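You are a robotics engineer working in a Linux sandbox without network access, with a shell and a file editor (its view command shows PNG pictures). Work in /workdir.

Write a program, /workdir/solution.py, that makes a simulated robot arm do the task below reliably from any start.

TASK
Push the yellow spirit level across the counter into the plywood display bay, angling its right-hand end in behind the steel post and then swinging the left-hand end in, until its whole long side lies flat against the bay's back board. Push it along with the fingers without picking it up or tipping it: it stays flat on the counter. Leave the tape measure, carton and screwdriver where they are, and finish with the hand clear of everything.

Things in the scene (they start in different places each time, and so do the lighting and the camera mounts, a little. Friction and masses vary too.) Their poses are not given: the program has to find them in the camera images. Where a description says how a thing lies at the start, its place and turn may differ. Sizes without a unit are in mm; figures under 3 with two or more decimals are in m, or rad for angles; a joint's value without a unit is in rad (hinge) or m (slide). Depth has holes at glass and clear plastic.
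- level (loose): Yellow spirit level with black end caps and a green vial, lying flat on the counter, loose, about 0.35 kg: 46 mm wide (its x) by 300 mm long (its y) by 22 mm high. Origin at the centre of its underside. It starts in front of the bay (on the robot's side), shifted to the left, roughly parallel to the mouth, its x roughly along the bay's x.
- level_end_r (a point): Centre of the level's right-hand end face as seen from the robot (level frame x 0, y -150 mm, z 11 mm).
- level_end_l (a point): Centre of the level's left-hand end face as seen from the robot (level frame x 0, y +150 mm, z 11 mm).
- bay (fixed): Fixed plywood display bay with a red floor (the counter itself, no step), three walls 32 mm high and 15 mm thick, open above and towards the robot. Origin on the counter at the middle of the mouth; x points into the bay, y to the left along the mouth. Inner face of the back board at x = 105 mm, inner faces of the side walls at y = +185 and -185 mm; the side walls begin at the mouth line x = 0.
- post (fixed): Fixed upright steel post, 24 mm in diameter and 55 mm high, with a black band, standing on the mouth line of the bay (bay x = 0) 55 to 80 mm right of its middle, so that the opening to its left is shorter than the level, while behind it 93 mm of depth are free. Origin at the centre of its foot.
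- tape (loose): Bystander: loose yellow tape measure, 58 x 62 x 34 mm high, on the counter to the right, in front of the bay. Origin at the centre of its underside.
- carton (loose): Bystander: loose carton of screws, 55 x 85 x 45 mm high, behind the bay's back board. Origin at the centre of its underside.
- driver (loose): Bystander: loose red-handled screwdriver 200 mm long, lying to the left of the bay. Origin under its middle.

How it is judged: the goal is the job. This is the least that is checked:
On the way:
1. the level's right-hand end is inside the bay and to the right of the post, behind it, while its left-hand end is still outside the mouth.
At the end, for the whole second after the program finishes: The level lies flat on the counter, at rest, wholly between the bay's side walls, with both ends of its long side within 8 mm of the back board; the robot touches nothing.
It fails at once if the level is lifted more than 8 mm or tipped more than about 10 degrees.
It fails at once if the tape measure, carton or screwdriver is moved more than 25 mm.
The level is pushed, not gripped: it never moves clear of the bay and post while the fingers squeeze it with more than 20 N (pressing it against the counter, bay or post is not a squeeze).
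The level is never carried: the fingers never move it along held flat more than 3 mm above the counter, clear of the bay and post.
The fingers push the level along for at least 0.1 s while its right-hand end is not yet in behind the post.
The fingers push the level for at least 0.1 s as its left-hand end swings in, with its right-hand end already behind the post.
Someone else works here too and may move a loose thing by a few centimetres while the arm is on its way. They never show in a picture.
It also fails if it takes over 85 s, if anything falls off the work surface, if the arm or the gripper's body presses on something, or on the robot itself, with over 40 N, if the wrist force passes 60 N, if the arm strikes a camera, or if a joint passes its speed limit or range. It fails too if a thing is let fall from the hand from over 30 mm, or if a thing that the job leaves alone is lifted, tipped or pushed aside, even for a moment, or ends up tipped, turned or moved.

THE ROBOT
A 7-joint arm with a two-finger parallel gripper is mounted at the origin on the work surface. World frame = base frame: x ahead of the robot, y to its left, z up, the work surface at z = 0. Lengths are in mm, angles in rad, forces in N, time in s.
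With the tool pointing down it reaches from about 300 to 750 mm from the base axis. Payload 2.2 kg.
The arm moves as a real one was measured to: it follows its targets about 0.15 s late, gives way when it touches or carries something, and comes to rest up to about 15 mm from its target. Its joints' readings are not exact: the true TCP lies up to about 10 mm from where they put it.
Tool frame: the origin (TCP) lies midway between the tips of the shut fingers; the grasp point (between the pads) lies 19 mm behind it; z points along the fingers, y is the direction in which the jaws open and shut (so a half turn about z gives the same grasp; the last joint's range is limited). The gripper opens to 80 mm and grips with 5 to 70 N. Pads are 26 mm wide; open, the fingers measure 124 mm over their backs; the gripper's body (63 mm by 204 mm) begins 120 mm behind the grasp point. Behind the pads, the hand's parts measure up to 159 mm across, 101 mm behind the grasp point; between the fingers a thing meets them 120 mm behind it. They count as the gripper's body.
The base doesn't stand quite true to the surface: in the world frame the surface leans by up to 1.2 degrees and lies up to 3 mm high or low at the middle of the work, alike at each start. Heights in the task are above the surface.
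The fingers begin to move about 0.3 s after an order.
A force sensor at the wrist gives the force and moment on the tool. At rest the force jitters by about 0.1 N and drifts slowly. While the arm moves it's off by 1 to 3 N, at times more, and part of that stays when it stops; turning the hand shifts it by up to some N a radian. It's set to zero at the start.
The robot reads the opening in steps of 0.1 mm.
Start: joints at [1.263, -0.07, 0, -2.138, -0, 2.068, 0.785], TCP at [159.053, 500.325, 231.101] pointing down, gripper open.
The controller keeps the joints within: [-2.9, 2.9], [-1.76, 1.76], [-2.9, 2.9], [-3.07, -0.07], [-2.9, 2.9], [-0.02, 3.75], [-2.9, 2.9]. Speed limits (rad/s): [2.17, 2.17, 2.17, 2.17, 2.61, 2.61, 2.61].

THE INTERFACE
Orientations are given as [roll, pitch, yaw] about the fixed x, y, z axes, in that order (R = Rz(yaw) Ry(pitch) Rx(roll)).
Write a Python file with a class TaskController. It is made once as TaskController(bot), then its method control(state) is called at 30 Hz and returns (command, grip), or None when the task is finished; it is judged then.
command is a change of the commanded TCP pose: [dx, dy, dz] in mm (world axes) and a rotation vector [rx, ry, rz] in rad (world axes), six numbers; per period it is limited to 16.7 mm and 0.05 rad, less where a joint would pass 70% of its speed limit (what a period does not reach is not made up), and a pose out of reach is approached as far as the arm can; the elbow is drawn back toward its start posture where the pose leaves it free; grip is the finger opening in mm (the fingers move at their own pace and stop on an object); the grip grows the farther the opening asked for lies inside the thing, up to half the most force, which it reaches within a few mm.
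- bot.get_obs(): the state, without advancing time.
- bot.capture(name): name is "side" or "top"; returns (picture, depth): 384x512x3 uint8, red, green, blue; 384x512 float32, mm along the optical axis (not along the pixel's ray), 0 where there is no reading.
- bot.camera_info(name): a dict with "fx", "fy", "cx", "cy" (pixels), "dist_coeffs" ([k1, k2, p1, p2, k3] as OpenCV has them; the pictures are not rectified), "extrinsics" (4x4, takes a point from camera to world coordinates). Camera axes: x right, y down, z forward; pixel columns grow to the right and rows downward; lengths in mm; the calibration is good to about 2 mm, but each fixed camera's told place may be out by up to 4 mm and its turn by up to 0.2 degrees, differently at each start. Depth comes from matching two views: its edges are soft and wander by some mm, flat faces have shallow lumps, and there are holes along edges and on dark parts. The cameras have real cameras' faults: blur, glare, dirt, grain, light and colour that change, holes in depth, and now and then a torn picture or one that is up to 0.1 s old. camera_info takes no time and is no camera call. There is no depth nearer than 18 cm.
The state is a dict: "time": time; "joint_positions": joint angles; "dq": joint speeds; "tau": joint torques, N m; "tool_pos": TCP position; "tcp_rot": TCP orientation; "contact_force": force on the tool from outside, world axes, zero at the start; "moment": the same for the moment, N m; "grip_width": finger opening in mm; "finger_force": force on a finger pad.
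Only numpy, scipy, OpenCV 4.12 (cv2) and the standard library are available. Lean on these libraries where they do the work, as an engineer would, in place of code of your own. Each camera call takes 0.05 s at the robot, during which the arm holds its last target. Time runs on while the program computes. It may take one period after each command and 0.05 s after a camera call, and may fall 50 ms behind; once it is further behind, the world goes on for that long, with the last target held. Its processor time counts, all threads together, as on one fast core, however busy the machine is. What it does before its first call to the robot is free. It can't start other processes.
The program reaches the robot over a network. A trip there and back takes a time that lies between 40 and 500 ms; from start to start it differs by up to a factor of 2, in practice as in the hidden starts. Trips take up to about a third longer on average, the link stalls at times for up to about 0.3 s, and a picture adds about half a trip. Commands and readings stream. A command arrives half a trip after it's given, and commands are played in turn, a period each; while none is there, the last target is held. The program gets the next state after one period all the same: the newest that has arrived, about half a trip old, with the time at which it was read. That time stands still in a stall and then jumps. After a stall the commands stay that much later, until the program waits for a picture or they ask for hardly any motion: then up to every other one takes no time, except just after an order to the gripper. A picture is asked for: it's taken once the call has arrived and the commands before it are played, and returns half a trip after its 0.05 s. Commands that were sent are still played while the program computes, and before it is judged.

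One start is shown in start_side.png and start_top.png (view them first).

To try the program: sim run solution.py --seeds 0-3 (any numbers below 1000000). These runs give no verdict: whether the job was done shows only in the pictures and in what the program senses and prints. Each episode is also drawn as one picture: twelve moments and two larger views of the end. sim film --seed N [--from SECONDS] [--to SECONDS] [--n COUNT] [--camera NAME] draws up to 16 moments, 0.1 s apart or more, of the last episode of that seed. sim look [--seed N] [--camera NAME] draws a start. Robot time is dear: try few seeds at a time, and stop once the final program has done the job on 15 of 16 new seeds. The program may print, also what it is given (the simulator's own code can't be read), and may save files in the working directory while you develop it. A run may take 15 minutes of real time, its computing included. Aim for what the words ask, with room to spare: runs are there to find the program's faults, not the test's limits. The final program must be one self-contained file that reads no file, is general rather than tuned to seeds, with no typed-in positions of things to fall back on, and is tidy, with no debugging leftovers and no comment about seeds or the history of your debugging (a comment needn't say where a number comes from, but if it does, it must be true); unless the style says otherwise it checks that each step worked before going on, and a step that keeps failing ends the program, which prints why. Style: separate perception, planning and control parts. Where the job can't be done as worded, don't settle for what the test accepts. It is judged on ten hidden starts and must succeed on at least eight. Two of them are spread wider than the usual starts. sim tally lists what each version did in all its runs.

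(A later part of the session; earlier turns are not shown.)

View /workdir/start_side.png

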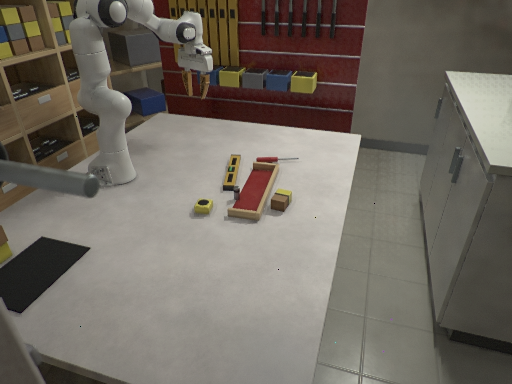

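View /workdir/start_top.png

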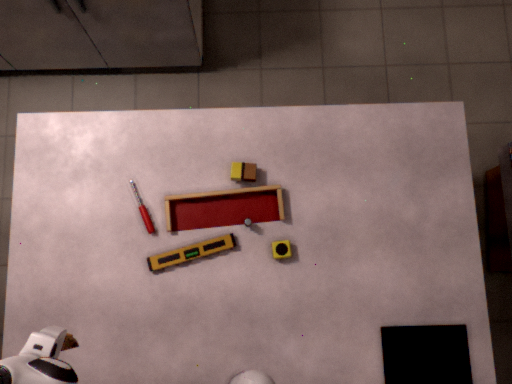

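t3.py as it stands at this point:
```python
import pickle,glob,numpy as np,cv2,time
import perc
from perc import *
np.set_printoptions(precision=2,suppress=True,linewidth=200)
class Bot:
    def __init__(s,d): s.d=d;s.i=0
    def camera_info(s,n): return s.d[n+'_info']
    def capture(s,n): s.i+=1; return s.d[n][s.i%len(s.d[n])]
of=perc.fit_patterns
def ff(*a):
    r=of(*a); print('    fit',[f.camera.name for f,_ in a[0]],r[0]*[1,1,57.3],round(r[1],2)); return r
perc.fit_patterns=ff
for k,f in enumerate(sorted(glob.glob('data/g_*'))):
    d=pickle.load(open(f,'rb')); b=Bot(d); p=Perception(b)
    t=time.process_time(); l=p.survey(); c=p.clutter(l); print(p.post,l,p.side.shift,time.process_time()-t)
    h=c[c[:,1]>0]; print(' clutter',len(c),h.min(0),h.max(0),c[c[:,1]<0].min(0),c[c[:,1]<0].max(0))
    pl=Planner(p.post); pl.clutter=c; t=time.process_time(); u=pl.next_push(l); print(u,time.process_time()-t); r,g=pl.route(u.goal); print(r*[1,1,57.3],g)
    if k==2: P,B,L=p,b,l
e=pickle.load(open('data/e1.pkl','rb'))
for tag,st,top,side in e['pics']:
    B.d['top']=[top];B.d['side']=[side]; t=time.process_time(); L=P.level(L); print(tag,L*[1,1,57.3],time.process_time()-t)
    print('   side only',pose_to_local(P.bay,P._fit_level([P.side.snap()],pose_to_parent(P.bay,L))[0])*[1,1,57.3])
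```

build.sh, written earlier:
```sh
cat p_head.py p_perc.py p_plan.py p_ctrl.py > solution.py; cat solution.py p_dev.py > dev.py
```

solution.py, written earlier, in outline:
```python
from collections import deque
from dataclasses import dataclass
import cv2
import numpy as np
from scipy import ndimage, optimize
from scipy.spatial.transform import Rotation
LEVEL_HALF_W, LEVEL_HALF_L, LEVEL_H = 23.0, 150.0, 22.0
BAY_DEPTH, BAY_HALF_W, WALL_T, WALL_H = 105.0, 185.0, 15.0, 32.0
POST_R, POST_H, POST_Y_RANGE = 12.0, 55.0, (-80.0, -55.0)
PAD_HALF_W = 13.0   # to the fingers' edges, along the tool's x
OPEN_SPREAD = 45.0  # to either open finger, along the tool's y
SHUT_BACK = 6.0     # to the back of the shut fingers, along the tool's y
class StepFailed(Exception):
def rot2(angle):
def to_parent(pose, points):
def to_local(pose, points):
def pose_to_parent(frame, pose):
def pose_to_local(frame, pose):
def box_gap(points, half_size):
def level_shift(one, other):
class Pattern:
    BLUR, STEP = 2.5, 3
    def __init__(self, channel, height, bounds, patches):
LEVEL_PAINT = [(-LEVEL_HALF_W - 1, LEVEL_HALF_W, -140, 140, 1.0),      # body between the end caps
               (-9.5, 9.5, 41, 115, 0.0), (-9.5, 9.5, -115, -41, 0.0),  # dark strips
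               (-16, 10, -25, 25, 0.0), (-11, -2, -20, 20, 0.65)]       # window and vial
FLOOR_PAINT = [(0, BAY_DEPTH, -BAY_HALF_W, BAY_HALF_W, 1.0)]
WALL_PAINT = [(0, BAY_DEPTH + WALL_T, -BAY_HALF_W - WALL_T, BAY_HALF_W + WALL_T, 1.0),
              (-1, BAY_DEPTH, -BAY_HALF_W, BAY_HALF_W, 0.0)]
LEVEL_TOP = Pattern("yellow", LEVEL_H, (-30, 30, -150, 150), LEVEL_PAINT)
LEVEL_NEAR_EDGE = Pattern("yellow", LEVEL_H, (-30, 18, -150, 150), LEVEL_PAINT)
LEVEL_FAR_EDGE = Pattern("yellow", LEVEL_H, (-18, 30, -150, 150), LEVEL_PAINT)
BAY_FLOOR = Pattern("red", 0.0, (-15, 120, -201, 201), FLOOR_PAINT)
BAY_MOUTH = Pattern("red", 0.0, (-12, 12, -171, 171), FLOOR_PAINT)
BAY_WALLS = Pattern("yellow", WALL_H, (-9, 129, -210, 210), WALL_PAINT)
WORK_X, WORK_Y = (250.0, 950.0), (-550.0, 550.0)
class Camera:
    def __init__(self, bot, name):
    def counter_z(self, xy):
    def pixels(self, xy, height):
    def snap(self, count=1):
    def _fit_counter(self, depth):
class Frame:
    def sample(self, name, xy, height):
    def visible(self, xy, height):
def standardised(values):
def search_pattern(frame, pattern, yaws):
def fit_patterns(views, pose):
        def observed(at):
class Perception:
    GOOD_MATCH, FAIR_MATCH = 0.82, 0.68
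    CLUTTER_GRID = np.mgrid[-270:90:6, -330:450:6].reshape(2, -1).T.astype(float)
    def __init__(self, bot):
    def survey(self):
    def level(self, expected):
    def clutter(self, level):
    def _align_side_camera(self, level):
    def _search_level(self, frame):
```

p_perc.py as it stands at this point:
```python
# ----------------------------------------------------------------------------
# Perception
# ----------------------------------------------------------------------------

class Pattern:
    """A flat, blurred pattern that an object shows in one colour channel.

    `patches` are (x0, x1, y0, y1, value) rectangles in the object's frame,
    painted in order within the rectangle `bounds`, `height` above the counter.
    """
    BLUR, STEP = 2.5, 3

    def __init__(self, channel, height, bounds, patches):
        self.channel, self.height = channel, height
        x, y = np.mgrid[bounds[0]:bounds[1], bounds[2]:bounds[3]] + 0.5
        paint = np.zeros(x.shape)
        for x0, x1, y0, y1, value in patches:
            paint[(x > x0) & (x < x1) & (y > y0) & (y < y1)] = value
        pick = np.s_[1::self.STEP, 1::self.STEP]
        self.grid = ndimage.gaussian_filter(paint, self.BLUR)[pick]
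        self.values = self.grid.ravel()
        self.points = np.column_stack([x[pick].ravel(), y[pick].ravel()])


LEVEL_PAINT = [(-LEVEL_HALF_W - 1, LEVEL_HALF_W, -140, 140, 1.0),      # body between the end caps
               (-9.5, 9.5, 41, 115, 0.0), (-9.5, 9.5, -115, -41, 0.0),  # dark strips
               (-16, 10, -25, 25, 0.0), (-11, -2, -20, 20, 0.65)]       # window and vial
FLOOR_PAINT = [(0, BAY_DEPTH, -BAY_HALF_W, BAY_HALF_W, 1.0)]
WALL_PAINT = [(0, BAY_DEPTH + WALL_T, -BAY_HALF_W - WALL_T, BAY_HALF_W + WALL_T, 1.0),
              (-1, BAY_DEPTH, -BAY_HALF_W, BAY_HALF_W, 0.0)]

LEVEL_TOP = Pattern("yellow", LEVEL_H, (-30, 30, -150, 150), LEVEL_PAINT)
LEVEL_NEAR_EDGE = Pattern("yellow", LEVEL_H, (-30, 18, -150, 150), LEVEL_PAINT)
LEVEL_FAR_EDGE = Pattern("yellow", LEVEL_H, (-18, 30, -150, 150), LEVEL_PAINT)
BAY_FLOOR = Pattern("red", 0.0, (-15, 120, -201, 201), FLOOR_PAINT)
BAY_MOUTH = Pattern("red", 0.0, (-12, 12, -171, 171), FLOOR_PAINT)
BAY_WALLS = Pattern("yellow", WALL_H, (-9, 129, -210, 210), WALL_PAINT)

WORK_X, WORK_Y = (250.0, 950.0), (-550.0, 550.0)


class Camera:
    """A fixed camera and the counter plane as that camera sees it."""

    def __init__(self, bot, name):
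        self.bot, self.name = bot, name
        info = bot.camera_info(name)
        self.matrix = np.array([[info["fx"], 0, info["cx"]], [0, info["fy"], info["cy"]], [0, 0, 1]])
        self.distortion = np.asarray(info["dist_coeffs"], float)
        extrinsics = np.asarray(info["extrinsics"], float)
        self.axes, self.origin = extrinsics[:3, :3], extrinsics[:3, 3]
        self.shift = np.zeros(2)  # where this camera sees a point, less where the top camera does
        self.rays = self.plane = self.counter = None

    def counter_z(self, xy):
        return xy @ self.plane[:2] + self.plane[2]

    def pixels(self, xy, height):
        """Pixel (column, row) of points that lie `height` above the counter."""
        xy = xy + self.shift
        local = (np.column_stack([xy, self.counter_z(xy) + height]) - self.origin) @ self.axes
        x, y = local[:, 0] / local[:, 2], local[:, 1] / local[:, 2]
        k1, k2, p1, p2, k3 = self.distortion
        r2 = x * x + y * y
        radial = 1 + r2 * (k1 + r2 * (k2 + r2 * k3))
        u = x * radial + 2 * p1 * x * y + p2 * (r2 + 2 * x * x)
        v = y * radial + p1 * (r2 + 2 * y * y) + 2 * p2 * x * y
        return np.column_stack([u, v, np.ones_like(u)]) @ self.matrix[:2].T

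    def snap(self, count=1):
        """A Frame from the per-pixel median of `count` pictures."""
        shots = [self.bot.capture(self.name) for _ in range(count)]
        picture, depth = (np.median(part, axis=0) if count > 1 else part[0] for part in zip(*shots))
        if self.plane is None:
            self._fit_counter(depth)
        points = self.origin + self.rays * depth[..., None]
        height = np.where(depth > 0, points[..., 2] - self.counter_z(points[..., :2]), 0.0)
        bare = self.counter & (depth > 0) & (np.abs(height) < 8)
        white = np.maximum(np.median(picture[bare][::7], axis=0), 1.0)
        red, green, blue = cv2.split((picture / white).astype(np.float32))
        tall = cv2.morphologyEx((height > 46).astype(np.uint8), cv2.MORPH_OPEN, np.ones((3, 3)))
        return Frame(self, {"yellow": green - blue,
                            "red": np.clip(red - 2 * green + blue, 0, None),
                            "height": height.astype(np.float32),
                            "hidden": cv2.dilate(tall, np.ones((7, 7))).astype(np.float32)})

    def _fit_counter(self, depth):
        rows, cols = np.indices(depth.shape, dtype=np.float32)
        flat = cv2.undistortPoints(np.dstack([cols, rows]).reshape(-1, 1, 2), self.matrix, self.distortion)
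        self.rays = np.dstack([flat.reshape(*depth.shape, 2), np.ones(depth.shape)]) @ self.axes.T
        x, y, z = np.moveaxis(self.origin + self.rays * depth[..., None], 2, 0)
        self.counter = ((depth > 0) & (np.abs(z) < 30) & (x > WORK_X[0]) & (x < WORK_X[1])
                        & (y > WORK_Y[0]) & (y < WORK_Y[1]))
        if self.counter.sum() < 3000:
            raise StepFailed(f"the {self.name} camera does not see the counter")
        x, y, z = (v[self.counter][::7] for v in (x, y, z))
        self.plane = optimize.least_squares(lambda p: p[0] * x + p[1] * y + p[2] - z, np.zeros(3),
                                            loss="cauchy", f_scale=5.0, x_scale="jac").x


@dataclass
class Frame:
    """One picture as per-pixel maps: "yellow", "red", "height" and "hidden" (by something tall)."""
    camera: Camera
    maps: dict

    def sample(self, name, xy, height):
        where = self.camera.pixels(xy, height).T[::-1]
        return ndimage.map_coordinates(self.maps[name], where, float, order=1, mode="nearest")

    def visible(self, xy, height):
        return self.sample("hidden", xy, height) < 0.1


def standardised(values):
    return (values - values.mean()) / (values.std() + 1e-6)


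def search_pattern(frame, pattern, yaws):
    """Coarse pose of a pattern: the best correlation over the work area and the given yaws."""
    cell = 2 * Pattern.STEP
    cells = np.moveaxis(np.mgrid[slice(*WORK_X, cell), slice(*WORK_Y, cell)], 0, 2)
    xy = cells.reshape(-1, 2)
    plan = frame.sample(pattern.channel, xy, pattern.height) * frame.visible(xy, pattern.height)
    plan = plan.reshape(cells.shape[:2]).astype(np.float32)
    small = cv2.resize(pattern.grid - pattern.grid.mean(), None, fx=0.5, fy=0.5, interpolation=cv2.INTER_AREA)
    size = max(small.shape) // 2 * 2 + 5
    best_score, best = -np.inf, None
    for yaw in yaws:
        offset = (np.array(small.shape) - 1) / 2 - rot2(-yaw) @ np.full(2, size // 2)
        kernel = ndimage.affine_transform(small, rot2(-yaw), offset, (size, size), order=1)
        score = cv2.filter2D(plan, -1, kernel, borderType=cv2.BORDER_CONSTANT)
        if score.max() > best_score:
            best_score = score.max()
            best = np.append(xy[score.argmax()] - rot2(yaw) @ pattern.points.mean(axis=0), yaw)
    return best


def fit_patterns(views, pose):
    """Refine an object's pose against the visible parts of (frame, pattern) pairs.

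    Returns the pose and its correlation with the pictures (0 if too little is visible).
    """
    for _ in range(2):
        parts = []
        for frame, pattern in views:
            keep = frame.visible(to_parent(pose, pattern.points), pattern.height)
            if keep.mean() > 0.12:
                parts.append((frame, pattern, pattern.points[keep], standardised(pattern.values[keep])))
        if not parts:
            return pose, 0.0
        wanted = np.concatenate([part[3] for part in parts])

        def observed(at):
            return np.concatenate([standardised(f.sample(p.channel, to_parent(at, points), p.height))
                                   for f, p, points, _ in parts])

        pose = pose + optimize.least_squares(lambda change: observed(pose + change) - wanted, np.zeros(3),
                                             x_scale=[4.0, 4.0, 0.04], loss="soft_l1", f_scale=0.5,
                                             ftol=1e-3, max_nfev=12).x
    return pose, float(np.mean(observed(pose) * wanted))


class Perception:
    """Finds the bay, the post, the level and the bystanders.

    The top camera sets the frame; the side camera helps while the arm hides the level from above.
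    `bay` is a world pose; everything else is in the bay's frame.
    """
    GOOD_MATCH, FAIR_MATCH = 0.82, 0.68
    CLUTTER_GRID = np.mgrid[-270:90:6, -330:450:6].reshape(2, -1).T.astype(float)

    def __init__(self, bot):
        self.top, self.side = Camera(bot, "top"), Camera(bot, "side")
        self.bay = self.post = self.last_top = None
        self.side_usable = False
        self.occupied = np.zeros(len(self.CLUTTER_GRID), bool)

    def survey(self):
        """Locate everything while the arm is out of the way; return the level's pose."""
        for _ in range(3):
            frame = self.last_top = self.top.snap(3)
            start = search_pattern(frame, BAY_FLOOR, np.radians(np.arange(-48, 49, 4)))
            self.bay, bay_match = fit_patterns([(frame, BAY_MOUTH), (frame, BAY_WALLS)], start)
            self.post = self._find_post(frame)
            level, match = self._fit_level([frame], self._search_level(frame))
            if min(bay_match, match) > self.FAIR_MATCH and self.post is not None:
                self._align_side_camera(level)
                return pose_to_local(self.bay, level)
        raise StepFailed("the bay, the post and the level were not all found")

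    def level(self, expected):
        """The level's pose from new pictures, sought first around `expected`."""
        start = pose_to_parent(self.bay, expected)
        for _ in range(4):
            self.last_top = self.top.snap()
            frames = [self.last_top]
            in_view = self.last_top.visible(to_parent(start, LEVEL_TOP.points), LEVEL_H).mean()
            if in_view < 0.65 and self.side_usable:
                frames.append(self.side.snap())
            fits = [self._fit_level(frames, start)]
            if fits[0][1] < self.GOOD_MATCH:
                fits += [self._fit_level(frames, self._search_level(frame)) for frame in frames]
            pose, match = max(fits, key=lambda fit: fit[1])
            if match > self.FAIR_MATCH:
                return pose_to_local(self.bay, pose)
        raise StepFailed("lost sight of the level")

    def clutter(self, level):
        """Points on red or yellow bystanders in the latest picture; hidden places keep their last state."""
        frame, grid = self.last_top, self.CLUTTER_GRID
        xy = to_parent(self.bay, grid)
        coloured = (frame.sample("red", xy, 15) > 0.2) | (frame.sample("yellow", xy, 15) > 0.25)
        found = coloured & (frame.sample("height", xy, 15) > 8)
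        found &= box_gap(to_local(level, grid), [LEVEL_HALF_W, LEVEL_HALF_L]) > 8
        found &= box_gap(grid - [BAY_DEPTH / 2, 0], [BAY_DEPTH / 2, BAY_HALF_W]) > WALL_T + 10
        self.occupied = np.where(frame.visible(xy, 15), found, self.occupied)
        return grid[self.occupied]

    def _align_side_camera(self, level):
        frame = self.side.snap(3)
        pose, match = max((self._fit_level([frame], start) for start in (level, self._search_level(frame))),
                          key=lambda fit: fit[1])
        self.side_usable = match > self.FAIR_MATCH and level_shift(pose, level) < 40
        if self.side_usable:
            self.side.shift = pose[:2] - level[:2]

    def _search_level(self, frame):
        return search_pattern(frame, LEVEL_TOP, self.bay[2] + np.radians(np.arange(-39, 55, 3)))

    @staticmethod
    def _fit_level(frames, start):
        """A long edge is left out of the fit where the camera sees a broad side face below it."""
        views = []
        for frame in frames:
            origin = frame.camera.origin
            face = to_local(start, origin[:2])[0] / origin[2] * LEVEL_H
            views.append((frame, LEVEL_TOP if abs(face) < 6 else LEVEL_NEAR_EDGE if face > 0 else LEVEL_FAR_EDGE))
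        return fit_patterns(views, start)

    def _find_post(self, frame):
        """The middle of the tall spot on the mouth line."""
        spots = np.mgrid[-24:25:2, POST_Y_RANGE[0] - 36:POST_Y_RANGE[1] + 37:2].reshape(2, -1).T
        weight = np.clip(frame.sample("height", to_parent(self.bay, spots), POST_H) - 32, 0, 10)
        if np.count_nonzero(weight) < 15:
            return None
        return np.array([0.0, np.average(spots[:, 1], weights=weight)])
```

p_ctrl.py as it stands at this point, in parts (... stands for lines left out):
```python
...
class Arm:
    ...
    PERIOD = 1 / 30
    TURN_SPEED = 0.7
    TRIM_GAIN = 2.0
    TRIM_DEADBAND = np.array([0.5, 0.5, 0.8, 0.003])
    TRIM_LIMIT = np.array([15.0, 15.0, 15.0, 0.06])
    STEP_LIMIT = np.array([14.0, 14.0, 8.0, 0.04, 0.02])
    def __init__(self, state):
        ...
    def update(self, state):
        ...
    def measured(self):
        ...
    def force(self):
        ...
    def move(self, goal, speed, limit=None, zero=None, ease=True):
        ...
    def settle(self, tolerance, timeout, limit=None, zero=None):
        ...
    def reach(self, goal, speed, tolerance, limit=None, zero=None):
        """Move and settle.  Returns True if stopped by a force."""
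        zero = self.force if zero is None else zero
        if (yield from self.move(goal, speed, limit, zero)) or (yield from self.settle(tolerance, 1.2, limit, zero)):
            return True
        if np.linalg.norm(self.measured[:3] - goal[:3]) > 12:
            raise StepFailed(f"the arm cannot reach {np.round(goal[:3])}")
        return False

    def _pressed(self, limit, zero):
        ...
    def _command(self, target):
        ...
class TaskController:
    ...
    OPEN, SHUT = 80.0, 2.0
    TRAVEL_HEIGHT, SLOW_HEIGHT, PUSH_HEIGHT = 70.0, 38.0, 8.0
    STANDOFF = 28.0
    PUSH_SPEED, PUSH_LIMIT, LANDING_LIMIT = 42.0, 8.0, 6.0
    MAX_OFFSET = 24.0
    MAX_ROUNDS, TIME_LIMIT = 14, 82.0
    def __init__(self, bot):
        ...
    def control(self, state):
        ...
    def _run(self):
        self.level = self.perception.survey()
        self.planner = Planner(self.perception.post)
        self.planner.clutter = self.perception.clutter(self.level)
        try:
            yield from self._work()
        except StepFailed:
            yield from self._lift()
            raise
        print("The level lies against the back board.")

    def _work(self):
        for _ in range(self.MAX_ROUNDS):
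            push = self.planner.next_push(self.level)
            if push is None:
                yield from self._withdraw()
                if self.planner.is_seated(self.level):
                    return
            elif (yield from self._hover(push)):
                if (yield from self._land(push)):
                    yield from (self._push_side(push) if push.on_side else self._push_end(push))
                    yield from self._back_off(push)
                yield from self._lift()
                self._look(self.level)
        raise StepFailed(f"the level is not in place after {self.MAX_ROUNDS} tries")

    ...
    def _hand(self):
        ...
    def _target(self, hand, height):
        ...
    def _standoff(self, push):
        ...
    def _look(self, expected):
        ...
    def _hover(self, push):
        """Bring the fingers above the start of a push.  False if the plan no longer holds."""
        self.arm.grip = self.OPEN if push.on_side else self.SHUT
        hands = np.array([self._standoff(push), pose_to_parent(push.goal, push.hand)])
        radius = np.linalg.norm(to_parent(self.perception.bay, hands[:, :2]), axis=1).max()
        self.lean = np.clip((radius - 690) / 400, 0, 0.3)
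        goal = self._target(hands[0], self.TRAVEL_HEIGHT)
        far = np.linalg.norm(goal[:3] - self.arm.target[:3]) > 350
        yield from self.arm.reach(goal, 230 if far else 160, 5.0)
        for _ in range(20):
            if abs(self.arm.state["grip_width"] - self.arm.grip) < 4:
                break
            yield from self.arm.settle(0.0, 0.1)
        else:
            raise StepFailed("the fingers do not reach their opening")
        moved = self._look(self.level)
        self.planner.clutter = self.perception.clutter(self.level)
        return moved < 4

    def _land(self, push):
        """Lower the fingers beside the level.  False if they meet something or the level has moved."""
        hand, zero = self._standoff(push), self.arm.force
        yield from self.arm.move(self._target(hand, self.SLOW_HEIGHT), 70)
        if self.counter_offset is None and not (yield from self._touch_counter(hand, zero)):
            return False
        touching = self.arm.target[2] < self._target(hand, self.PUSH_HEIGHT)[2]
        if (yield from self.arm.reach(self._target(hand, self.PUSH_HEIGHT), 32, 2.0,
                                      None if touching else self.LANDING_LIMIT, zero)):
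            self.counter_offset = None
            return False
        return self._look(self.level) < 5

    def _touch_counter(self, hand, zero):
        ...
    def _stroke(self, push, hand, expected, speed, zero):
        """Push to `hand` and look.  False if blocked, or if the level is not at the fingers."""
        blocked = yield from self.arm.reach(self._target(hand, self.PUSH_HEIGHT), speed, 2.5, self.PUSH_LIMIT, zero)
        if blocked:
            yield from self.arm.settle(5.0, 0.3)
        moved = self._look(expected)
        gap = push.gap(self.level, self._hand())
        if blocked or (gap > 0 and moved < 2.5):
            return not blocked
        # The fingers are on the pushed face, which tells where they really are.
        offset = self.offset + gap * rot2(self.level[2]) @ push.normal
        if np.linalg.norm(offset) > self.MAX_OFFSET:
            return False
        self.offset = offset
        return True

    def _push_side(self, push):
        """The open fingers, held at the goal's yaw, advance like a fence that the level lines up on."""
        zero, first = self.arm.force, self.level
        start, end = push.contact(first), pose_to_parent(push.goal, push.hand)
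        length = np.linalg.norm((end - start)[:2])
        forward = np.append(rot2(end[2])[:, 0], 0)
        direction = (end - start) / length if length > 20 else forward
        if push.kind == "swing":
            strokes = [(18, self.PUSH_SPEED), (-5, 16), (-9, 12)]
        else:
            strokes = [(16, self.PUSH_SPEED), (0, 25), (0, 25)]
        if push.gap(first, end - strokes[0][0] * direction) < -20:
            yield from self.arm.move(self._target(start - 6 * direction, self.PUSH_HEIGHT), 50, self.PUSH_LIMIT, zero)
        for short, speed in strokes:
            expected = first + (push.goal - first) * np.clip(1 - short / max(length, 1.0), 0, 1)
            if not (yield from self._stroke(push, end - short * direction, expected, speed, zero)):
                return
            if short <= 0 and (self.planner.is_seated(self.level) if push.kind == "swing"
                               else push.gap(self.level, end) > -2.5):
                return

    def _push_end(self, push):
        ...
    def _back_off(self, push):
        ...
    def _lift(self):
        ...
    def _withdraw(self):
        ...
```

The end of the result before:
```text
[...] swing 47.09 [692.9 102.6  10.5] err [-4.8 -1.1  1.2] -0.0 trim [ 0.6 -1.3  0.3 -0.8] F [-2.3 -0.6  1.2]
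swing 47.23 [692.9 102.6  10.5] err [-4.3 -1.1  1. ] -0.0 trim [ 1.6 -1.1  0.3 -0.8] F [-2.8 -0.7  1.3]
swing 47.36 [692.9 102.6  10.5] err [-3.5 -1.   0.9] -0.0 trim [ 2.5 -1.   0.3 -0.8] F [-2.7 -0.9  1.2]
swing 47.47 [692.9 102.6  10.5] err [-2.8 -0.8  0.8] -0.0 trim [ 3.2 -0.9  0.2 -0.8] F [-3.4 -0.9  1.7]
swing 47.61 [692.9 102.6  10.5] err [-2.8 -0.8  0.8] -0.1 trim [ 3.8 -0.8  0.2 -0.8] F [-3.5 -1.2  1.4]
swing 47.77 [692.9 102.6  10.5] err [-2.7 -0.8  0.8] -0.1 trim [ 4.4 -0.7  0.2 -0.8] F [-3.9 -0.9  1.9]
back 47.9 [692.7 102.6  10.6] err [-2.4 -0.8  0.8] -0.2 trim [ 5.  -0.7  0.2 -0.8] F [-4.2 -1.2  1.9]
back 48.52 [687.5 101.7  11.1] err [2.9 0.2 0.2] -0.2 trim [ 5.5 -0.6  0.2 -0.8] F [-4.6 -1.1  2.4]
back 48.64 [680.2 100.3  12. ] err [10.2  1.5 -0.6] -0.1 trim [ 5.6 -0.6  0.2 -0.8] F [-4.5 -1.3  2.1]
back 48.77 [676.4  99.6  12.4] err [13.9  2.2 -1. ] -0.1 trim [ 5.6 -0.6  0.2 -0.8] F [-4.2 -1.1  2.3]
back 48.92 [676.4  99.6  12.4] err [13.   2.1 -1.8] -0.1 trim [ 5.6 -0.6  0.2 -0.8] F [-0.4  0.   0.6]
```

```bash
cd /workdir; cat > t4.py <<'E'
import numpy as np,collections,time
from solution import *
np.set_printoptions(precision=0,suppress=True,linewidth=200)
rng=np.random.default_rng(0); C=collections.Counter(); D=np.array([1,1,57.3]); worst=[]
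for i in range(400):
    post=np.array([0,rng.uniform(-80,-55)]); pl=Planner(post)
    pl.clutter=np.mgrid[-18:80:6,0:25:6].reshape(2,-1).T+[rng.uniform(-10,20),rng.uniform(232,275)]
    l=np.array([rng.uniform(-135,-50),rng.uniform(70,205),np.radians(rng.uniform(-14,26))]); l0=l.copy()
    obs=np.vstack([post,[0,185],[0,200],[0,-185],pl.clutter])
    if (box_gap(to_local(l,obs),[23,150])-np.r_[12,np.zeros(len(obs)-1)]).min()<6: continue
    seq=[]; mg=np.full(4,99.)
    try:
        for k in range(8):
            p=pl.next_push(l)
            if p is None: break
            seq.append(p.kind)
            if p.kind=='insert':
                for j in range(12):
                    g=pl.next_stroke(p,l)
                    if g is None: break
                    l=g+rng.normal(size=3)*[.7,1,.004]; mg=np.minimum(mg,pl._gaps(l[None])[0])
            else: l=p.goal+rng.normal(size=3)*[1,1,.008]*(p.kind!='swing')
        else: seq.append('LOOP')
    except StepFailed as e: seq.append('FAIL')
    C[' '.join(seq)]+=1
    if seq[-1]!='swing' or len(seq)>4 or mg[0]<5 or mg[1]<0 or mg[3]<6 or mg[2]<-10: print(l0*D,post,seq,mg)
print(C)
E
python3 t4.py; cat > v5.py <<'E'
import pickle,numpy as np,glob,cv2
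for f in sorted(glob.glob('data/r_*')):
    d=pickle.load(open(f,'rb'))
    for cam in('top','side'):
        ims=[p[1].astype('f4').mean(2) for p in d['pics'] if p[0]==cam]; ims=[i/i.mean() for i in ims]; m=np.median(ims,0)
        e=[np.abs(cv2.blur(i-m,(3,3)))[:,400:].mean() for i in ims]; print(f,cam,np.round(np.array(e)*1000).astype(int))
E
python3 v5.py
```

```text
[-94. 190.  23.] [  0. -62.] ['aim', 'insert', 'swing'] [ 23.  11. -16.  22.]
[-108.  204.   -3.] [  0. -57.] ['aim', 'insert', 'swing'] [ 12.  24. -10.  19.]
[-125.   80.    7.] [  0. -58.] ['shift', 'aim', 'insert', 'swing'] [ 13.  24. -11.  24.]
[-72. 186.  22.] [  0. -68.] ['insert', 'swing'] [  7.  46. -17.  45.]
[-52.  81.  -8.] [  0. -66.] ['shift', 'aim', 'FAIL'] [99. 99. 99. 99.]
[-132.  125.    6.] [  0. -56.] ['aim', 'insert', 'swing'] [ 17.  17. -14.  20.]
[-82. 191.   1.] [  0. -57.] ['aim', 'insert', 'swing'] [ 13.  18. -11.  17.]
[-61. 161. -13.] [  0. -71.] ['aim', 'insert', 'swing'] [12. -1. 10. 20.]
[-51. 185.   6.] [  0. -69.] ['aim', 'FAIL'] [99. 99. 99. 99.]
[-120.  154.    3.] [  0. -61.] ['aim', 'insert', 'swing'] [ 18.  12. -12.  23.]
[-66. 175.   4.] [  0. -62.] ['aim', 'insert', 'swing'] [ 20.  10. -15.  25.]
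[-86. 202.  13.] [  0. -57.] ['aim', 'insert', 'swing'] [ 19.  18. -15.  22.]
[-88. 189.   7.] [  0. -65.] ['aim', 'insert', 'swing'] [ 18.  16. -13.  21.]
[-80. 169.  -9.] [  0. -56.] ['aim', 'insert', 'swing'] [ 15.  12. -10.  10.]
[-54. 101.  -9.] [  0. -75.] ['aim', 'insert', 'swing'] [ 27.   9. -15.  14.]
[-53.  83. -11.] [  0. -59.] ['shift', 'aim', 'FAIL'] [99. 99. 99. 99.]
[-80. 187.   3.] [  0. -62.] ['aim', 'insert', 'swing'] [ 12.  24. -10.  17.]
[-72. 189. -14.] [  0. -56.] ['aim', 'insert', 'swing'] [12. -1. -8. 18.]
[-85. 169.  20.] [  0. -59.] ['aim', 'insert', 'swing'] [ 16.  25. -16.  22.]
[-59. 179.  -2.] [  0. -58.] ['aim', 'insert', 'swing'] [ 16.   3. -14.  23.]
[-54. 186.  23.] [  0. -55.] ['insert', 'swing'] [ 15.  21. -13.  41.]
[-80.  94.  -5.] [  0. -55.] ['shift', 'aim', 'insert', 'swing'] [ 15.  19. -13.  20.]
[-87. 122.  18.] [  0. -58.] ['aim', 'insert', 'swing'] [ 19.  15. -14.  24.]
[-67. 107.   9.] [  0. -56.] ['aim', 'insert', 'swing'] [ 15.  23. -12.  26.]
[-104.   75.   -4.] [  0. -59.] ['shift', 'aim', 'insert', 'swing'] [ 16.  16. -11.  23.]
[-113.  140.   12.] [  0. -63.] ['aim', 'insert', 'swing'] [ 17.  22. -11.  26.]
[-73. 111.   8.] [  0. -59.] ['aim', 'insert', 'swing'] [ 12.  25. -11.  25.]
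[-108.  185.   -7.] [  0. -65.] ['aim', 'insert', 'swing'] [ 20.  16. -10.  21.]
[-55. 118.   4.] [  0. -58.] ['aim', 'insert', 'swing'] [ 15.  19. -11.  23.]
[-94. 205.   4.] [  0. -58.] ['aim', 'insert', 'swing'] [ 17.  14. -11.  23.]
[-86. 139.   8.] [  0. -57.] ['aim', 'insert', 'swing'] [ 17.  11. -11.  27.]
[-122.  194.    9.] [  0. -66.] ['aim', 'insert', 'swing'] [ 18.  21. -12.  23.]
[-106.  197.   10.] [  0. -59.] ['aim', 'insert', 'swing'] [ 16.  12. -12.  29.]
Counter({'aim insert swing': 317, 'shift aim insert swing': 53, 'insert swing': 5, 'shift aim FAIL': 2, 'aim FAIL': 1})
data/r_572_-21.pkl top [62 60 60 23 16 16 11 11 15 20 37 29 22 17 16 17 19 20 30 21 31 40 39 20]
data/r_572_-21.pkl side [ 8  8  8  2  3  3  2  2  2  3  3  9 10  8]
data/r_641_46.pkl top [37 40 40 47 17 20  8  6  6 23 19 28 25 25 26 17 13 11  9 10 34 23 11 15
 15 49]
data/r_641_46.pkl side [18 16 12 16 12 17 14  9 11 15 17 18  9 12 10]
```

```bash
cd /workdir; python3 - <<'E'
def rep(f,a,b):
    s=open(f).read(); assert s.count(a)==1,(f,a); open(f,'w').write(s.replace(a,b))
P='p_perc.py'
rep(P,'''def standardised(values):
    return (values - values.mean()) / (values.std() + 1e-6)
''','''def standardised(values, bands):
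    """Zero mean and unit spread within each band, which takes out uneven light and glare."""
    counts = np.maximum(np.bincount(bands), 1)
    values = values - (np.bincount(bands, values) / counts)[bands]
    return values / (np.sqrt(np.bincount(bands, values ** 2) / counts)[bands] + 0.01)
''')
rep(P,'''    BLUR, STEP = 2.5, 3
''','''    BLUR, STEP, BANDS = 2.5, 3, 4
''')
rep(P,'''y[pick].ravel()])
''','''y[pick].ravel()])
        self.bands = ((self.points[:, 1] - bounds[2]) / (bounds[3] - bounds[2]) * self.BANDS).astype(int)
''')
rep(P,'''            if keep.mean() > 0.12:
                parts.append((frame, pattern, pattern.points[keep], standardised(pattern.values[keep])))
        if not parts:
            return pose, 0.0
        wanted = np.concatenate([part[3] for part in parts])

        def observed(at):
            return np.concatenate([standardised(f.sample(p.channel, to_parent(at, points), p.height))
                                   for f, p, points, _ in parts])
''','''            keep &= (np.bincount(pattern.bands, keep) > 0.3 * np.bincount(pattern.bands))[pattern.bands]
            if keep.mean() > 0.15:
                parts.append((frame, pattern, keep))
        if not parts:
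            return pose, 0.0
        wanted = np.concatenate([standardised(p.values[keep], p.bands[keep]) for _, p, keep in parts])

        def observed(at):
            return np.concatenate([standardised(f.sample(p.channel, to_parent(at, p.points[keep]), p.height),
                                                p.bands[keep]) for f, p, keep in parts])
''')
rep(P,'''        """The level's pose from new pictures, sought first around `expected`."""
        start = pose_to_parent(self.bay, expected)
        for _ in range(4):
            self.last_top = self.top.snap()
            frames = [self.last_top]
            in_view = self.last_top.visible(to_parent(start, LEVEL_TOP.points), LEVEL_H).mean()
            if in_view < 0.65 and self.side_usable:
                frames.append(self.side.snap())
''','''        """The level's pose from new pictures.

        A picture can be torn or late, so a pose far from `expected` has to be seen twice.
        """
        start = pose_to_parent(self.bay, expected)
        for attempt in range(6):
            self.last_top = self.top.snap()
            frames = [self.last_top]
            in_view = self.last_top.visible(to_parent(start, LEVEL_TOP.points), LEVEL_H).mean()
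            if self.side_usable and (in_view < 0.65 or attempt > 1):
                frames.append(self.side.snap())
''')
rep(P,'''            if match > self.FAIR_MATCH:
                return pose_to_local(self.bay, pose)
''','''            if match > self.FAIR_MATCH:
                if level_shift(pose, start) < 8:
                    return pose_to_local(self.bay, pose)
                start = pose
''')
C='p_ctrl.py'
rep(C,'''                yield from self._lift()
                self._look(self.level)
''','''                yield from self._lift()
''')
rep(C,"230 if far else 160, 5.0)","240 if far else 170, 8.0)")
rep(C,"self.PUSH_HEIGHT), 32, 2.0,","self.PUSH_HEIGHT), 35, 3.0,")
rep(C,"speed, 2.5, self.PUSH_LIMIT, zero)","speed, 3.5, self.PUSH_LIMIT, zero)")
rep(C,"self.settle(tolerance, 1.2, limit, zero)","self.settle(tolerance, 0.9, limit, zero)")
rep(C,"[(18, self.PUSH_SPEED), (-5, 16), (-9, 12)]","[(16, self.PUSH_SPEED), (-6, 18), (-10, 12)]")
E
sh build.sh; cat p_head.py p_perc.py p_plan.py > perc.py; python3 t3.py | grep -v '^ \[\|^\[\[\|clutter\|Push' | cut -c1-110; sim run dev.py --seeds 2-5
```

```text
    fit ['top', 'top'] [ 597.96 -160.01    0.79] 0.81
    fit ['top'] [504.96  -8.89   3.51] 0.9
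    fit ['side'] [509.61  -9.34   3.24] 0.82
    fit ['side'] [509.6   -9.32   3.24] 0.82
[  0.   -67.99] [-90.9  152.39   0.05] [ 4.65 -0.45] 0.6008767389999998
    fit ['top', 'top'] [572.33 -20.91 -12.37] 0.77
    fit ['top'] [525.55 137.48  -0.2 ] 0.9
    fit ['side'] [521.07 134.97  -0.2 ] 0.83
    fit ['side'] [521.07 134.97  -0.2 ] 0.83
[  0.   -58.39] [-79.63 144.69   0.21] [-4.48 -2.51] 0.5615891650000002
    fit ['top', 'top'] [641.37  46.1    9.2 ] 0.81
    fit ['top'] [534.37 174.89  19.82] 0.92
    fit ['side'] [539.17 167.36  19.86] 0.86
    fit ['side'] [539.17 167.36  19.86] 0.86
[  0.   -68.09] [-85.04 144.24   0.19] [ 4.79 -7.53] 0.5626608800000001
    fit ['top', 'top'] [ 691.06 -140.95  -10.65] 0.85
    fit ['top'] [623.79   5.43  -4.06] 0.9
    fit ['side'] [620.75   8.24  -3.81] 0.84
    fit ['side'] [620.75   8.24  -3.81] 0.84
[  0.   -60.69] [-93.18 131.41   0.12] [-3.04  2.82] 0.38928485499999965
    fit ['top', 'top'] [601.77 -83.4  -11.07] 0.83
    fit ['top'] [543.91  90.53   2.83] 0.9
    fit ['side'] [545.18  83.64   3.3 ] 0.78
    fit ['side'] [545.18  83.64   3.31] 0.78
[  0.   -69.11] [-90.16 159.58   0.24] [ 1.26 -6.88] 0.4193256220000001
    fit ['top', 'top'] [691.38 -72.91  -6.21] 0.78
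    fit ['top'] [611.64  58.43   2.16] 0.91
    fit ['side'] [609.42  61.94   2.31] 0.76
    fit ['side'] [609.42  61.94   2.32] 0.76
[  0.   -71.13] [-93.48 121.94   0.15] [-2.22  3.51] 0.5113648289999997
    fit ['top', 'side'] [534.41 175.09  19.92] 0.88
transit [-84.97 144.42  10.72] 0.059535302000000456
    fit ['side'] [534.41 175.1   19.91] 0.86
   side only [-84.97 144.44  10.71]
    fit ['top', 'side'] [534.45 174.94  19.89] 0.87
touch [-84.95 144.27  10.69] 0.05886363099999947
    fit ['side'] [534.4  174.96  19.87] 0.86
   side only [-85.   144.3   10.68]
    fit ['top', 'side'] [534.43 174.98  19.91] 0.87
up [-84.97 144.32  10.71] 0.05617365700000043
    fit ['side'] [534.39 174.95  19.88] 0.86
   side only [-85.01 144.29  10.68]
    fit ['top', 'side'] [534.17 174.72  20.01] 0.87
appr [-85.27 144.11  10.82] 0.05328517000000055
    fit ['side'] [534.24 174.63  20.06] 0.86
   side only [-85.21 144.01  10.87]
    fit ['top', 'side'] [537.71 176.72  12.63] 0.05
    fit ['top', 'side'] [786.78 138.31  25.41] 0.15
    fit ['top', 'side'] [577.59 194.98  30.36] 0.88
    fit ['top', 'side'] [577.59 194.98  30.37] 0.88
side [-39.16 157.16  21.17] 0.3120397620000004
    fit ['side'] [577.58 194.44  30.68] 0.87
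   side only [-39.27 156.63  21.48]
    fit ['top'] [578.29 195.49  30.11] 0.91
tr [-38.39 157.55  20.91] 0.036320700000000095
    fit ['side'] [578.04 195.34  30.09] 0.86
   side only [-38.67 157.45  20.89]
    fit ['top'] [578.28 195.41  30.14] 0.9
down [-38.41 157.48  20.94] 0.027877259000000265
    fit ['side'] [578.06 195.33  30.07] 0.86
   side only [-38.64 157.43  20.87]
    fit ['top'] [586.9  181.64  30.33] 0.9
    fit ['top'] [586.9  181.63  30.33] 0.9
end [-32.11 142.5   21.14] 0.06663571300000015
    fit ['side'] [587.04 181.75  30.04] 0.85
   side only [-31.95 142.59  20.84]
    fit ['top', 'side'] [596.21 168.42  31.12] 0.5
    fit ['top', 'side'] [612.81 140.83  30.98] 0.88
    fit ['top', 'side'] [612.81 140.83  30.98] 0.88
    fit ['top'] [612.78 140.88  31.06] 0.91
end [-13.07  98.13  21.86] 0.3300364499999997
    fit ['side'] [612.81 140.71  30.91] 0.85
   side only [-13.07  97.96  21.71]
    fit ['top', 'side'] [620.6  127.05  32.28] 0.5
    fit ['top', 'side'] [638.16  99.01  32.28] 0.88
    fit ['top', 'side'] [638.16  99.01  32.28] 0.88
    fit ['top'] [637.97  99.03  32.45] 0.91
end [ 5.11 52.8  23.25] 0.33109292299999993
    fit ['side'] [638.33  98.83  32.17] 0.86
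   side only [ 5.43 52.55 22.97]
seed 2: ran (47.66 s, 0.33 s of it while the program computed)
  peaks (forces smoothed over 0.04 s; joint_speed as a share of its limit): {'wrist_N': 6.89, 'joint_speed': 0.38}
  printed:
    bay [ 691.  -140.9  -10.7] post [  0.  -60.6] level [-93.1 131.3   6.6] side [-3.   2.7]
    aim [-27.  147.5  20.9] [-36.  -13.9   0. ]
       5.0 hover  L [-93.  131.3   6.7] hand [-75.2 -15.5  14.3] z70.4 off [0. 0.] gaps [-94.  76. 158.  70.] F2 tt0.84 t0.90 s0.84 s0.84 ts0.86
       8.0 land   L [-93.1 131.3   6.6] hand [-74.7 -18.4  14.8] z4.3 off [0. 0.] gaps [-94.  76. 158.  70.] F5 ts0.86
       9.5 land   L [-93.1 131.3   6.7] hand [-69.4 -18.7  14.3] z4.2 off [0. 0.] gaps [-94.  76. 158.  70.] F7 ts0.86
      12.9 aim    L [-45.8 145.9  21.7] hand [-37.1 -15.2  -0.6] z6.8 off [0. 0.] gaps [13. 34. 74. 43.] F2 ts0.87 ts0.86
      14.5 aim    L [-29.8 149.1  21.8] hand [-34.7 -15.9  -0.7] z7.4 off [0.6 0.2] gaps [28. 18. 58. 27.] F2 ts0.86
    insert [ 34.1 -11.4  21.3] [  0. 156.   0.]
      18.7 hover  L [-29.2 149.2  21.5] hand [ -3.  184.7   0.1] z71.3 off [-1.1 -0.5] gaps [27. 17. 58. 26.] F3 t0.90
      21.0 land   L [-29.2 149.1  21.6] hand [  2.4 183.6  -0.1] z9.3 off [-1.1 -0.5] gaps [28. 17. 58. 27.] F2 t0.88
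      22.4 insert L [-26.  139.7  21.3] hand [  4.4 155.1  -0.5] z9.0 off [-1.1 -0.5] gaps [22. 18. 55. 26.] F1 t0.88
      23.7 insert L [-14.3 109.1  21.2] hand [  4.6 156.    0.2] z8.8 off [-1.5  0.4] gaps [13. 18. 44. 26.] F2 t0.87
      25.0 insert L [-2.9 78.6 21.3] hand [  4.4 155.3   0.1] z8.7 off [-1.5  0.4] gaps [13. 18. 32. 27.] F2 t0.87
      26.3 insert L [ 7.9 48.1 21.6] hand [  3.7 155.8  -0.2] z8.7 off [-1.7  1. ] gaps [12. 20. 21. 29.] F2 t0.86
      27.7 insert L [18.8 17.4 21.7] hand [  4.5 156.1  -0.1] z8.8 off [-1.8  1.2] gaps [11. 21.  9. 36.] F2 t0.86
      29.1 insert L [ 30.7 -11.1  20.8] hand [  3.9 155.6   0.9] z8.7 off [-1.8  1.1] gaps [11. 49. -0. 52.] F2 t0.86
    swing [82.  -1.1  0. ] [-36.  55.   0.]
      32.3 hover  L [ 30.7 -10.8  20.5] hand [-82.9  60.8 -19.8] z67.2 off [-1.9  1.5] gaps [11. 48.  0. 51.] F3 ts0.88
      35.0 land   L [ 30.6 -10.9  20.5] hand [-76.7  63.  -20.6] z11.0 off [-1.9  1.5] gaps [11. 48.  0. 51.] F1 t0.90
      38.5 swing  L [71.  -4.2 -0.8] hand [-36.2  53.5   0.6] z7.1 off [-1.9  1.5] gaps [ 35. -72.   9.  57.] F2 ts0.86 ts0.86
      41.4 swing  L [83.1 -1.6  0.2] hand [-35.5  55.9  -0.4] z8.0 off [-2.2  1.6] gaps [ 48. -81.  -2.  56.] F4 ts0.83
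      45.9 back   L [83.1 -1.8  0.1] hand [-244.1  222.6    0. ] z159.4 off [-3.1  1.6] gaps [ 48. -82.  -1.  57.] F5 t0.80 t0.80
    The level lies against the back board.
    END corners [ 106.4 -151.7  105.7  148.3]
seed 3: ran (45.99 s, 0.4 s of it while the program computed)
  peaks (forces smoothed over 0.04 s; joint_speed as a share of its limit): {'wrist_N': 8.81, 'joint_speed': 0.32}
  printed:
    bay [ 598.  -160.     0.8] post [  0.  -66.3] level [-90.9 152.3   2.7] side [ 4.6 -0.4]
    aim [-33.3 164.1  20.4] [-36.  -39.8   0. ]
       4.6 hover  L [-91.1 152.5   2.6] hand [-78.3 -45.   17.4] z71.4 off [0. 0.] gaps [-96.  69. 166.  55.] F3 tt0.81 t0.90 s0.82 s0.82 t0.90
       7.4 land   L [-91.  152.5   2.6] hand [-76.7 -45.9  17.6] z1.9 off [0. 0.] gaps [-96.  69. 166.  55.] F7 t0.90
       8.8 land   L [-91.1 152.5   2.6] hand [-72.2 -46.   17.5] z4.3 off [0. 0.] gaps [-97.  69. 166.  55.] F9 t0.90
      11.5 aim    L [-58.5 160.7  20.6] hand [-29.1 -41.8  -0.1] z6.8 off [0. 0.] gaps [14. 40. 89. 49.] F2 ts0.19 ts0.87 ts0.87 ts0.88
      13.4 aim    L [-36.9 166.2  21.1] hand [-35.5 -41.9  -0.6] z7.2 off [-6.5 -2.4] gaps [37. 18. 67. 28.] F1 ts0.88
      14.1 aim    L [-35.9 166.9  21.1] hand [-37.2 -42.2  -0.6] z7.1 off [-7.4 -2.8] gaps [38. 17. 65. 26.] F1 ts0.88
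    insert [ 32.2 -10.4  20.8] [  0. 156.   0.]
      18.4 hover  L [-33.9 166.9  20.8] hand [ -4.2 184.9   0.3] z71.5 off [-7.4 -2.8] gaps [39. 15. 64. 24.] F2 t0.90
      20.2 land   L [-33.8 166.9  20.8] hand [  0.4 183.6   0.1] z8.5 off [-7.4 -2.8] gaps [39. 15. 64. 24.] F2 t0.91
      21.6 insert L [-29.8 155.4  20.6] hand [  1.1 158.5  -0.4] z9.5 off [-7.4 -2.8] gaps [33. 15. 60. 24.] F2 t0.90
      22.8 insert L [-16.9 122.5  20. ] hand [  0.5 155.7   0.7] z9.0 off [-6.5 -5.1] gaps [17. 14. 49. 22.] F2 t0.91
      24.1 insert L [-4.4 89.  19.9] hand [  0.6 155.6   0.5] z8.4 off [-6.6 -4.8] gaps [14. 14. 37. 22.] F2 t0.90
      25.4 insert L [ 8.3 55.7 19.7] hand [  0.4 155.7   0.6] z8.1 off [-6.8 -4.4] gaps [14. 13. 25. 20.] F2 t0.90
      26.6 insert L [20.5 22.9 19.3] hand [  1.1 155.4   0.6] z7.7 off [-6.9 -4.1] gaps [14. 11. 13. 35.] F2 ts0.88
      28.0 insert L [33.1 -8.6 19.1] hand [ -0.4 155.9   0.3] z7.4 off [-7.1 -3.6] gaps [15. 40.  1. 64.] F2 t0.90
    swing [82.  0.  0.] [-36.  55.   0.]
      31.6 hover  L [32.  -8.4 19.2] hand [-78.6  62.9 -18.9] z68.3 off [-7.1 -3.4] gaps [14. 41.  2. 64.] F3 ts0.87
      34.1 land   L [31.9 -8.2 19.2] hand [-76.8  61.8 -19.2] z10.9 off [-7.1 -3.4] gaps [14. 40.  2. 64.] F1 ts0.88
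      37.5 swing  L [71.2 -2.2 -0.8] hand [-36.2  53.4   0.5] z6.3 off [-7.1 -3.4] gaps [ 35. -74.   9.  54.] F1 ts0.88 ts0.88
      40.3 swing  L [81.2 -0.9  0.2] hand [-35.3  56.9  -0.5] z8.8 off [-7.3 -3.4] gaps [ 46. -80.   0.  53.] F5 ts0.87
      44.4 back   L [82.5 -1.5  0. ] hand [-244.5  217.3    0.8] z161.4 off [-8.4 -3.4] gaps [ 47. -82.  -1.  53.] F6 t0.86
    The level lies against the back board.
    END corners [ 105.5 -151.5  105.4  148.5]
seed 4: ran (49.05 s, 0.8 s of it while the program computed)
  peaks (forces smoothed over 0.04 s; joint_speed as a share of its limit): {'wrist_N': 8.15, 'joint_speed': 0.24}
  printed:
    bay [601.9 -83.4 -11.1] post [  0.  -67.7] level [-90.3 159.6  13.9] side [ 2.  -5.6]
    aim [-36.4 176.   20. ] [-36.  -0.   0.]
       4.4 hover  L [-90.2 159.4  14. ] hand [-71.   -1.    6.2] z71.3 off [0. 0.] gaps [-41.  71. 137.  96.] F3 tt0.84 t0.91 s0.79 s0.79 ts0.80 ts0.80 ts0.80
       7.6 land   L [-90.5 159.5  14.1] hand [-68.8  -0.9   5.7] z1.9 off [0. 0.] gaps [-40.  71. 137.  96.] F6 ts0.81 ts0.81 ts0.81
       9.2 land   L [-90.2 159.3  14. ] hand [-63.9   0.5   5.6] z4.0 off [0. 0.] gaps [-40.  71. 137.  96.] F8 ts0.82 ts0.82 ts0.82
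      11.7 aim    L [-64.  168.1  20.5] hand [-25.1  -0.1  -0.6] z6.7 off [0. 0.] gaps [15. 43. 95. 76.] F2 ts0.81 ts0.12 ts0.82 ts0.83
      14.0 aim    L [-37.5 177.2  20.5] hand [-36.8  -1.1  -0.5] z7.2 off [-10.7  -4. ] gaps [43. 15. 68. 48.] F2 ts0.82
    insert [32.  -9.6 20.2] [  0. 156.   0.]
      18.2 hover  L [-36.4 177.3  20.1] hand [ -3.1 183.    0.9] z71.3 off [-10.3  -3.9] gaps [43. 14. 68. 47.] F3 t0.90
      20.2 land   L [-36.5 177.2  20.2] hand [  1.9 184.    0.1] z9.7 off [-10.3  -3.9] gaps [43. 14. 68. 43.] F1 t0.90
      22.2 insert L [-32.9 164.8  19.7] hand [  1.2 159.8   0.4] z6.7 off [-10.3  -3.9] gaps [35. 15. 66. 43.] F2 t0.88
      23.5 insert L [-23.3 137.2  19.7] hand [  0.2 154.7   0.4] z7.5 off [-9.  -7.5] gaps [23. 15. 56. 44.] F2 t0.90
      24.8 insert L [-13.6 107.5  19.9] hand [ -0.1 155.8   0.4] z7.6 off [-9.5 -6.2] gaps [12. 16. 46. 45.] F2 t0.90
      26.1 insert L [-4.1 78.  20.5] hand [  0.4 155.5   0.1] z7.6 off [-9.5 -6.1] gaps [12. 18. 35. 48.] F2 t0.91
      27.4 insert L [ 5.9 48.  20.7] hand [  0.4 156.    0.3] z7.6 off [-9.7 -5.6] gaps [11. 20. 25. 51.] F2 t0.90
      28.6 insert L [16.2 18.7 20.7] hand [  0.1 155.7   0.3] z7.5 off [-9.7 -5.6] gaps [11. 21. 14. 63.] F2 t0.90
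      29.9 insert L [ 26.1 -10.6  20.7] hand [ -0.1 156.1   0.1] z7.6 off [-9.8 -5.3] gaps [10. 51.  4. 85.] F2 t0.87
    swing [82.  -0.6  0. ] [-36.  55.   0.]
      33.4 hover  L [25.9 -9.  20.8] hand [-84.8  63.4 -20.6] z70.9 off [-9.8 -5.5] gaps [10. 49.  4. 83.] F4 ts0.84
      35.8 land   L [26.2 -9.3 20.8] hand [-77.5  62.8 -20.6] z10.1 off [-9.8 -5.5] gaps [10. 49.  4. 83.] F1 ts0.84
      39.8 swing  L [70.9 -1.9 -1.3] hand [-35.7  53.3   1.1] z6.2 off [-9.8 -5.5] gaps [ 34. -76.   8.  71.] F2 ts0.82 ts0.83
      42.9 swing  L [82.5 -0.7  0.4] hand [-35.1  56.2  -0.6] z8.6 off [-11.   -5.4] gaps [ 48. -81.  -2.  73.] F3 ts0.79 ts0.37 ts0.79
      47.3 back   L [83.4 -1.9 -0.1] hand [-246.1  222.9    0. ] z160.4 off [-12.3  -5.4] gaps [ 48. -83.  -2.  75.] F4 t0.81 t0.81
    The level lies against the back board.
    END corners [ 106.2 -151.9  106.6  148.1]
seed 5: ran (48.07 s, 0.3 s of it while the program computed)
  peaks (forces smoothed over 0.04 s; joint_speed as a share of its limit): {'wrist_N': 7.85, 'joint_speed': 0.38}
  printed:
    bay [691.3 -73.   -6.2] post [  0.  -72.8] level [-93.4 122.    8.3] side [-1.9  2.7]
    aim [-28.1 139.   20.8] [-36.  -7.   0.]
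       5.0 hover  L [-93.3 121.9   8.4] hand [-73.7  -7.5  12.8] z70.8 off [0. 0.] gaps [-86.  79. 154.  71.] F3 tt0.79 t0.91 s0.77 s0.77 ts0.83
       8.1 land   L [-93.4 121.9   8.3] hand [-73.3 -10.5  12.7] z3.7 off [0. 0.] gaps [-86.  79. 154.  70.] F5 ts0.84
       9.8 land   L [-93.5 122.    8.3] hand [-68.3 -10.7  12.9] z3.7 off [0. 0.] gaps [-86.  79. 154.  70.] F8 ts0.84
      12.8 aim    L [-51.7 134.6  21.4] hand [-29.   -7.9  -0.4] z6.7 off [0. 0.] gaps [ 8. 43. 81. 51.] F1 ts0.85 ts0.85
      14.9 aim    L [-29.7 140.9  21.9] hand [-36.3  -8.2  -0.8] z7.2 off [-6.8 -2.7] gaps [31. 21. 57. 29.] F1 ts0.86
    insert [ 31.3 -11.4  21.6] [  0. 156.   0.]
      19.3 hover  L [-28.4 140.9  21.4] hand [ -4.  184.3   0.3] z71.1 off [-7.2 -2.8] gaps [31. 19. 57. 27.] F3 t0.89
      21.3 land   L [-28.3 140.8  21.3] hand [  2.1 183.8   0.3] z9.9 off [-7.2 -2.8] gaps [30. 19. 57. 27.] F1 t0.88
      22.8 insert L [-25.3 131.6  21. ] hand [  4.3 155.1  -0.8] z8.8 off [-7.2 -2.8] gaps [25. 20. 55. 27.] F1 t0.88
      24.1 insert L [-15.2 103.2  20.3] hand [  4.  155.9   0.6] z8.5 off [-7.5 -2. ] gaps [12. 20. 47. 26.] F2 t0.87
      25.4 insert L [-5.2 74.  20.1] hand [  3.3 156.1   0.6] z7.3 off [-7.5 -1.9] gaps [11. 20. 37. 26.] F2 t0.88
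      26.6 insert L [ 4.3 44.8 20.3] hand [  3.5 156.4   0.3] z6.9 off [-7.5 -2. ] gaps [10. 22. 27. 28.] F2 t0.88
      27.8 insert L [12.4 18.1 20.5] hand [  3.6 157.    0. ] z6.9 off [-7.4 -2.3] gaps [ 8. 24. 19. 40.] F2 t0.87
      29.1 insert L [ 20.8 -10.1  20.8] hand [  3.5 154.6  -0.3] z7.6 off [-7.  -3.3] gaps [ 7. 54. 10. 63.] F1 t0.88
    swing [82.  -0.1  0. ] [-36.  55.   0.]
      32.6 hover  L [20.8 -9.8 20.7] hand [-84.5  64.9 -20.6] z69.2 off [-7.5 -2. ] gaps [ 7. 53. 10. 63.] F3 ts0.84
      35.3 land   L [ 21.1 -10.   20.6] hand [-77.5  63.2 -20.8] z10.5 off [-7.5 -2. ] gaps [ 7. 53. 10. 63.] F1 t0.92
      39.2 swing  L [71.4 -2.6 -2.1] hand [-37.1  53.    1.9] z6.8 off [-7.5 -2. ] gaps [ 34. -79.   5.  65.] F1 ts0.85 ts0.85
      42.2 swing  L [82.8 -0.8  0.1] hand [-35.6  56.2  -0.3] z8.5 off [-7.9 -2. ] gaps [ 48. -83.  -1.  66.] F3 ts0.83
      46.4 back   L [82.8 -0.9  0. ] hand [-244.3  223.7    0.2] z160.1 off [-8.6 -2. ] gaps [ 48. -83.  -1.  66.] F4 t0.86
    The level lies against the back board.
    END corners [ 105.8 -150.9  105.7  149.1]
seed 2 drawn, picture: /workdir/pics/film_13_2.png
seed 3 drawn, picture: /workdir/pics/film_13_3.png
seed 4 drawn, picture: /workdir/pics/film_13_4.png
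seed 5 drawn, picture: /workdir/pics/film_13_5.png
4 run
```

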